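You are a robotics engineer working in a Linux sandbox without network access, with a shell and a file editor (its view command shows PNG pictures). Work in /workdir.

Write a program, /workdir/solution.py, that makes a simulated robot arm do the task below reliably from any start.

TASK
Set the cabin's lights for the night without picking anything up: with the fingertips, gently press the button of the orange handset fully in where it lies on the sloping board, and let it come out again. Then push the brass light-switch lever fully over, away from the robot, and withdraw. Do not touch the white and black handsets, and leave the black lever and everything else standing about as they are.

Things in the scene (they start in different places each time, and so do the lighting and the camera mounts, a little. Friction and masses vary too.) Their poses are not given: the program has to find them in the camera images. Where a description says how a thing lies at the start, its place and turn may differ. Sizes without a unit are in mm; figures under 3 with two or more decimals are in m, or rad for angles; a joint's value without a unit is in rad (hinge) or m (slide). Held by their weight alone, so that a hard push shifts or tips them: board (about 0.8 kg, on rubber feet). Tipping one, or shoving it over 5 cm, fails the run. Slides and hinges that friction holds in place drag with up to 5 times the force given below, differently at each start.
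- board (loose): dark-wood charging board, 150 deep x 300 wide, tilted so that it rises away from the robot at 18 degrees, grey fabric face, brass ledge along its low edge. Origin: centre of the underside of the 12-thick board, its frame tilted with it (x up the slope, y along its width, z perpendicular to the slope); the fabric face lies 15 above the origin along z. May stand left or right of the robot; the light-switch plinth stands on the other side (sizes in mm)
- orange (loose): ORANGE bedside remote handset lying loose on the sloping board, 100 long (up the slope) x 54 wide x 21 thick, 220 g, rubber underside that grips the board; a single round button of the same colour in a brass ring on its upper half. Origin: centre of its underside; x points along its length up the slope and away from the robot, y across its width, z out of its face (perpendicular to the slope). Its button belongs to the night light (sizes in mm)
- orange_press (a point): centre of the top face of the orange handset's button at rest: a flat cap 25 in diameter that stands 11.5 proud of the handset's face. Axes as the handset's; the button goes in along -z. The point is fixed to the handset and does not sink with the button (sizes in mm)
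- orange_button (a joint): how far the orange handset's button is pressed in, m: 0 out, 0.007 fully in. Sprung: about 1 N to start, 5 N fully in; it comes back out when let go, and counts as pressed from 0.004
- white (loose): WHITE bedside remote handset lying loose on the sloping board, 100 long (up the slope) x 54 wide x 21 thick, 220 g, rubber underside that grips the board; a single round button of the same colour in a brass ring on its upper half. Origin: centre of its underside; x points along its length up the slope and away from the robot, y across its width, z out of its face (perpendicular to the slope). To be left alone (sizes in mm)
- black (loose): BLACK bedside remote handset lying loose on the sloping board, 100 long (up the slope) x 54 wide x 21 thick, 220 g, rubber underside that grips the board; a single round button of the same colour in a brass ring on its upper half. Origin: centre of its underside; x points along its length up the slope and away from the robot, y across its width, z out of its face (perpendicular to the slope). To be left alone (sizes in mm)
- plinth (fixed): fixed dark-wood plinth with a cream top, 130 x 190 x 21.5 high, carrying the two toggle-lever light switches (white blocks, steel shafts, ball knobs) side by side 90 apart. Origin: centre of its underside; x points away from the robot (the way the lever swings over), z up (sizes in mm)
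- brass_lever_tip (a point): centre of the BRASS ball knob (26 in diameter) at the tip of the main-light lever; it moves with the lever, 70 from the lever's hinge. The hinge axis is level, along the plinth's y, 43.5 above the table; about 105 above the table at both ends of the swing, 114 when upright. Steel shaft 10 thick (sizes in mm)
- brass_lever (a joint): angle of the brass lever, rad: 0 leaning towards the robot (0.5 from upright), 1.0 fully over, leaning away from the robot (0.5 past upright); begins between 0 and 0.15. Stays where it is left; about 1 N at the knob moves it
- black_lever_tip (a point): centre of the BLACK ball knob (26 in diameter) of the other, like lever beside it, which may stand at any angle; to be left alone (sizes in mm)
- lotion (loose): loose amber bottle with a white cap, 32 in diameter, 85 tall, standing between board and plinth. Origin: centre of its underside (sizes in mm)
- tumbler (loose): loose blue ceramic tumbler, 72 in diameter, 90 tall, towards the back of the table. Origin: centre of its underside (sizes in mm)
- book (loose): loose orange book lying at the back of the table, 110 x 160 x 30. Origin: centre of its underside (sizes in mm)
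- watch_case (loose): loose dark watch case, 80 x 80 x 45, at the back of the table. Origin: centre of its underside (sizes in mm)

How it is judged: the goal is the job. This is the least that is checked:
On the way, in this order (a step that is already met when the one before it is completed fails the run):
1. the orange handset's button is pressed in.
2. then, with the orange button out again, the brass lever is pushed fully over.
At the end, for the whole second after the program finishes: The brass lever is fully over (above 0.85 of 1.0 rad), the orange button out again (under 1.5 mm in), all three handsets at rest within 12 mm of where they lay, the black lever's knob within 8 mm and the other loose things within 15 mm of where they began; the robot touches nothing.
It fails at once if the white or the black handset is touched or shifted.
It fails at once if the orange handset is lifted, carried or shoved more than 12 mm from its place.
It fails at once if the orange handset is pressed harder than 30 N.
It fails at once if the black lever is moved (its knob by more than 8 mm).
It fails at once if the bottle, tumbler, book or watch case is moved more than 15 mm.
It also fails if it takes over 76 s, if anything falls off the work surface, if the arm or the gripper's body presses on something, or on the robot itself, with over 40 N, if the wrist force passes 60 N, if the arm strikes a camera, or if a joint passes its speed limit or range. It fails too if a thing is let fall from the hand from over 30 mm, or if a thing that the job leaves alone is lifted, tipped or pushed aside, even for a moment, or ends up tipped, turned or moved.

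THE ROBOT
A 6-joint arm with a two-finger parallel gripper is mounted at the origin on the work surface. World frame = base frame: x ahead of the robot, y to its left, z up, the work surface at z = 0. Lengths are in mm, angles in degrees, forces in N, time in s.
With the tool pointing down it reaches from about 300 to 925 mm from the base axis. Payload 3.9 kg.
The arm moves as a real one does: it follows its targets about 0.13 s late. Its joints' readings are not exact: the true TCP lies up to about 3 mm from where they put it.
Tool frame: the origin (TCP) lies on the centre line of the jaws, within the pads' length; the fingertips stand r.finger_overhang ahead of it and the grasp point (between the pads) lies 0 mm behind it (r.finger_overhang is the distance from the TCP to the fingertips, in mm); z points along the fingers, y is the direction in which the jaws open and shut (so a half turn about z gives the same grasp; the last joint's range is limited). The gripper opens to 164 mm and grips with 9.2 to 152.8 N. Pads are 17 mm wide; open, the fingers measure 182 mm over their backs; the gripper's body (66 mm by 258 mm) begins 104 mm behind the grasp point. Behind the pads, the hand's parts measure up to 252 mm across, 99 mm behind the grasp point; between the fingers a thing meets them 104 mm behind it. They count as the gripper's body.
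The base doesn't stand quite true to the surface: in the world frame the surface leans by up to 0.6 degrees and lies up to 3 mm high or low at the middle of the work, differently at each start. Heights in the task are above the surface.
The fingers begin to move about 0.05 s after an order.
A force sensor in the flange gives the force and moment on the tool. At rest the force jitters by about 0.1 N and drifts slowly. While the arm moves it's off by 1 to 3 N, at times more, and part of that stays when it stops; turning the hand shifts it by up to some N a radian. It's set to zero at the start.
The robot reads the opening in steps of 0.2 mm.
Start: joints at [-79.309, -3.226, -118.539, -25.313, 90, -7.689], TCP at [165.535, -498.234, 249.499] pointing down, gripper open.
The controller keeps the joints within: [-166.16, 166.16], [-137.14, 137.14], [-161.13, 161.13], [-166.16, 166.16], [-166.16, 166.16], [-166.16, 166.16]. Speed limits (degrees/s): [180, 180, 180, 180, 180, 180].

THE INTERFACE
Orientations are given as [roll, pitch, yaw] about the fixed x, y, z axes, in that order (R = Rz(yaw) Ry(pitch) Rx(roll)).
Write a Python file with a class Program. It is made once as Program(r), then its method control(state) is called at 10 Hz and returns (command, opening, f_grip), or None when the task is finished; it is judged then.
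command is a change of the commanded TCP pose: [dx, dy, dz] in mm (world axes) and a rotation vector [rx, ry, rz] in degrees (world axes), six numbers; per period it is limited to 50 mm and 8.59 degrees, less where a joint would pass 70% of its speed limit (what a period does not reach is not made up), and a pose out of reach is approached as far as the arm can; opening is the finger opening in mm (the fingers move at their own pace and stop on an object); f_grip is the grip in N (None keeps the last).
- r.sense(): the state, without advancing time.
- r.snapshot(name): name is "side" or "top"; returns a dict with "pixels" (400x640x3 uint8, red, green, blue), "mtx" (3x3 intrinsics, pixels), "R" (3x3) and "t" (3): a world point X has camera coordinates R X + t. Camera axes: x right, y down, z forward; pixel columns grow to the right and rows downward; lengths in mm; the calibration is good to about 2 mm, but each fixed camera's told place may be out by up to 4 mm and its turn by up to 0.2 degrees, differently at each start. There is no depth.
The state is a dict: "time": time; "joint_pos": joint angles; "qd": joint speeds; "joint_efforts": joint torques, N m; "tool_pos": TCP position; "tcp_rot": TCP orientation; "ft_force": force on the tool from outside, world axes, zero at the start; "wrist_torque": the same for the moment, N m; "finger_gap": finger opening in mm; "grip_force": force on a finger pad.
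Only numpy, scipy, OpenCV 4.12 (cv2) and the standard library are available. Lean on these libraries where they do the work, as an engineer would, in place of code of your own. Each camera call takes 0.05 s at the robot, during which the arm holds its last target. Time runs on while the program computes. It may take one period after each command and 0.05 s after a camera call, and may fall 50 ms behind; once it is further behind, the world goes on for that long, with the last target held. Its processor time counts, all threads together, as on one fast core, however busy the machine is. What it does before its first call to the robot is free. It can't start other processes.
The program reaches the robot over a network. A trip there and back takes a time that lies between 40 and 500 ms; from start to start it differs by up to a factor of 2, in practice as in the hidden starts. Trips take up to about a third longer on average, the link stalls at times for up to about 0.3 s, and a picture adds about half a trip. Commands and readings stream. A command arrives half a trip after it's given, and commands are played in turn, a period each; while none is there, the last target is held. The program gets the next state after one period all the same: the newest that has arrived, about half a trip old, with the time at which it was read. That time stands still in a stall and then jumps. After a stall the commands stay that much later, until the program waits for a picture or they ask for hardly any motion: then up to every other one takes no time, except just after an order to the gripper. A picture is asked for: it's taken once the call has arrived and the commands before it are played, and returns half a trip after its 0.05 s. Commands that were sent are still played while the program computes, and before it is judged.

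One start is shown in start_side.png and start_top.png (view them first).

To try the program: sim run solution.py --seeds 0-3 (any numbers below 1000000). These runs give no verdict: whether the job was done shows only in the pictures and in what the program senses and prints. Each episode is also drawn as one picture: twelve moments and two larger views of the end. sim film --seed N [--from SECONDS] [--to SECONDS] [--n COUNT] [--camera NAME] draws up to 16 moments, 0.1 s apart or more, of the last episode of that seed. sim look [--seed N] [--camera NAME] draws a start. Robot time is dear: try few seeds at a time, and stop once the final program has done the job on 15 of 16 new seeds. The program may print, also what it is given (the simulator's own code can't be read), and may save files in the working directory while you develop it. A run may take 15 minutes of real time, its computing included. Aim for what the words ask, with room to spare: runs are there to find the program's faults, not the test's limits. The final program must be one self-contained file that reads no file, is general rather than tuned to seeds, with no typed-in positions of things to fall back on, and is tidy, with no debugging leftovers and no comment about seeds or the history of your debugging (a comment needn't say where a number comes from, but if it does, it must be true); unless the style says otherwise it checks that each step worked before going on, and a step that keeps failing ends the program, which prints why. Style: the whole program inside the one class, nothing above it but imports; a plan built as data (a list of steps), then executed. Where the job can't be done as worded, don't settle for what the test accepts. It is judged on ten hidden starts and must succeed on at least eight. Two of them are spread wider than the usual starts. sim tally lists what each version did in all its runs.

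View /workdir/start_side.png

View /workdir/start_top.png

```bash
cd /workdir; ls -la; sim --help; sim run --help; sim look --help; sim film --help; nproc; python3 -c "import cv2,scipy,numpy;print(cv2.__version__,scipy.__version__,numpy.__version__)"; python3 -c "import matplotlib"
```

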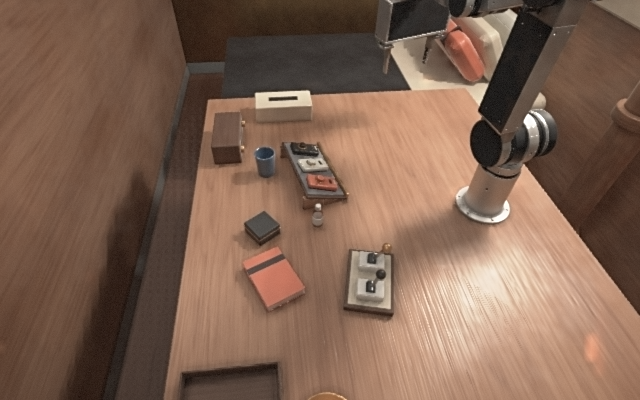

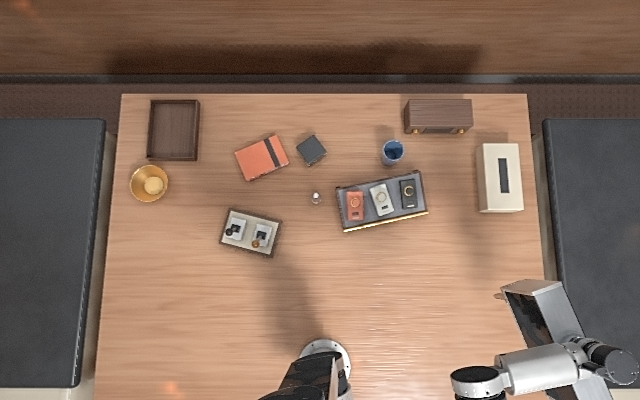

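```text
total 684
drwxr-xr-x  3 agent agent   4096 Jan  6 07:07 .
drwxr-xr-x 23 root  root    4096 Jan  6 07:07 ..
drwxr-xr-x  2 agent agent   4096 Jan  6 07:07 pics
-rw-r--r--  1 agent agent 341990 Jan  1  1970 start_side.png
-rw-r--r--  1 agent agent 340387 Jan  1  1970 start_top.png
usage: sim [-h] {run,look,film,tally} ...

positional arguments:
  {run,look,film,tally}

options:
  -h, --help            show this help message and exit
usage: sim run [-h] [--seeds SEEDS] [--film] program

positional arguments:
  program

options:
  -h, --help     show this help message and exit
  --seeds SEEDS
  --film
usage: sim look [-h] [--seed SEED] [--camera CAMERA]

options:
  -h, --help       show this help message and exit
  --seed SEED
  --camera CAMERA
usage: sim film [-h] [--seed SEED] [--from START] [--to STOP] [--n N]
                [--camera CAMERA]

options:
  -h, --help       show this help message and exit
  --seed SEED
  --from START
  --to STOP
  --n N
  --camera CAMERA
4
4.12.0 1.16.1 2.3.5
Traceback (most recent call last):
  File "<string>", line 1, in <module>
    import matplotlib
ModuleNotFoundError: No module named 'matplotlib'
```

```bash
cd /workdir; time sim look --seed 1; sim look --seed 2 --camera top; ls -la pics; sim tally
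mkdir -p data; cat > grab.py <<'E'
import numpy as np, pickle, time, os
class Program:
    def __init__(s,r):
        s.r=r
        print([a for a in dir(r) if not a.startswith('_')], r.finger_overhang)
        st=r.sense(); print(st)
        d={'st':st}
        for n in ('top','side'):
            d[n]=[r.snapshot(n) for i in range(3)]
            print(r.sense()['time'])
        print({k:v for k,v in d['top'][0].items() if k!='pixels'},{k:v for k,v in d['side'][0].items() if k!='pixels'})
        pickle.dump(d,open('data/g%02d.pkl'%len(os.listdir('data')),'wb'))
    def control(s,st): return None
E
time sim run grab.py --seeds 0; ls data pics
```

```text
picture: /workdir/pics/look_1.png
picture: /workdir/pics/look_2.png
total 668
drwxr-xr-x 2 agent agent   4096 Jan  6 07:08 .
drwxr-xr-x 3 agent agent   4096 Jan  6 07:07 ..
-rw-r--r-- 1 agent agent 338126 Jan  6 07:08 look_1.png
-rw-r--r-- 1 agent agent 333333 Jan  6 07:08 look_2.png
no runs yet
seed 0: ran (3.11 s)
  peaks (forces smoothed over 0.04 s; joint_speed as a share of its limit): {'wrist_N': 0.04, 'joint_speed': 0.0}
  printed:
    ['PlanningError', 'finger_overhang', 'sense', 'snapshot'] 11.0
    {'time': 0.0, 'joint_pos': array([ -79.31039358,   -3.22266556, -118.53960646,  -25.28821756,
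             90.00030225,   -7.69336012]), 'qd': array([ 0.04340373, -0.06039317, -0.09293364, -0.03333682, -0.07698624,
           -0.00032436]), 'joint_efforts': array([-2.43041262e-02, -3.10948491e+01,  3.32842625e+01, -7.86294026e+00,
           -2.28800849e-02,  2.09687038e-02]), 'tool_pos': array([ 165.49674118, -498.10798039,  249.3702895 ]), 'tcp_rot': array([-1.79995855e+02,  2.84243358e-02, -7.16170325e+01]), 'ft_force': array([0., 0., 0.]), 'wrist_torque': array([-5.33934054e-05, -7.51262272e-04,  4.54446361e-04]), 'grip_force': 0.0, 'finger_gap': 164.052}
    0.85
    1.7333
    {'mtx': array([[358.66392131,   0.        , 322.20740042],
           [  0.        , 358.66392131, 199.37511202],
           [  0.        ,   0.        ,   1.        ]]), 'R': array([[ 0.01235913, -0.99991172, -0.00487914],
           [-0.98592726, -0.01137243, -0.16678761],
           [ 0.1667174 ,  0.00687183, -0.98598077]]), 't': array([  -3.68402163,  552.93110773, 1157.99463141])} {'mtx': array([[383.82385591,   0.        , 313.385616  ],
           [  0.        , 383.82385591, 200.579735  ],
           [  0.        ,   0.        ,   1.        ]]), 'R': array([[-0.99239876,  0.12303686, -0.00257511],
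           [ 0.08987829,  0.71033523, -0.69810153],
           [-0.08406303, -0.69302654, -0.71599415]]), 't': array([ 545.23821186,   16.74987346, 1273.08258586])}
1 run
data:
g00.pkl

pics:
look_1.png
look_2.png

real	0m1.130s
user	0m0.021s
sys	0m0.004s

real	0m2.332s
user	0m0.016s
sys	0m0.008s
```

```bash
cd /workdir; for s in 0 1 2 3 4 5 6 7 8 9 10 11; do for c in top side; do sim look --seed $s --camera $c >/dev/null; cp pics/look_$s.png data/look_${s}_$c.png; done; done
cat > v.py <<'E'
import cv2,numpy as np
im=[cv2.imread(f'data/look_{s}_top.png') for s in range(12)]
print(im[0].shape)
cv2.imwrite('pics/a.png',np.vstack([np.hstack([cv2.resize(i[70:320,120:520],None,fx=1.6,fy=1.6,interpolation=cv2.INTER_CUBIC) for i in im[k*3:k*3+3]]) for k in range(4)]))
im=[cv2.imread(f'data/look_{s}_side.png') for s in range(12)]
cv2.imwrite('pics/b.png',np.vstack([np.hstack([cv2.resize(i[90:400,180:500],None,fx=1.5,fy=1.5,interpolation=cv2.INTER_CUBIC) for i in im[k*4:k*4+4]]) for k in range(3)]))
E
python3 v.py; sim tally
```

View /workdir/pics/a.png

View /workdir/pics/b.png

```text
version 1, grab.py: 1 runs, on seeds 0; peak wrist force 0 N, highest fall 0 mm, largest shift of a thing to be left alone 0 mm
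The program as it stands hasn't run.
cp: cannot stat 'pics/look_0.png': No such file or directory
cp: cannot stat 'pics/look_0.png': No such file or directory
[ WARN:0@0.006] global loadsave.cpp:275 findDecoder imread_('data/look_0_top.png'): can't open/read file: check file path/integrity
Traceback (most recent call last):
  File "/workdir/v.py", line 3, in <module>
    print(im[0].shape)
          ^^^^^^^^^^^
AttributeError: 'NoneType' object has no attribute 'shape'
```

```text
The path /workdir/pics/a.png does not exist. Please provide a valid path.
```

```text
The path /workdir/pics/b.png does not exist. Please provide a valid path.
```

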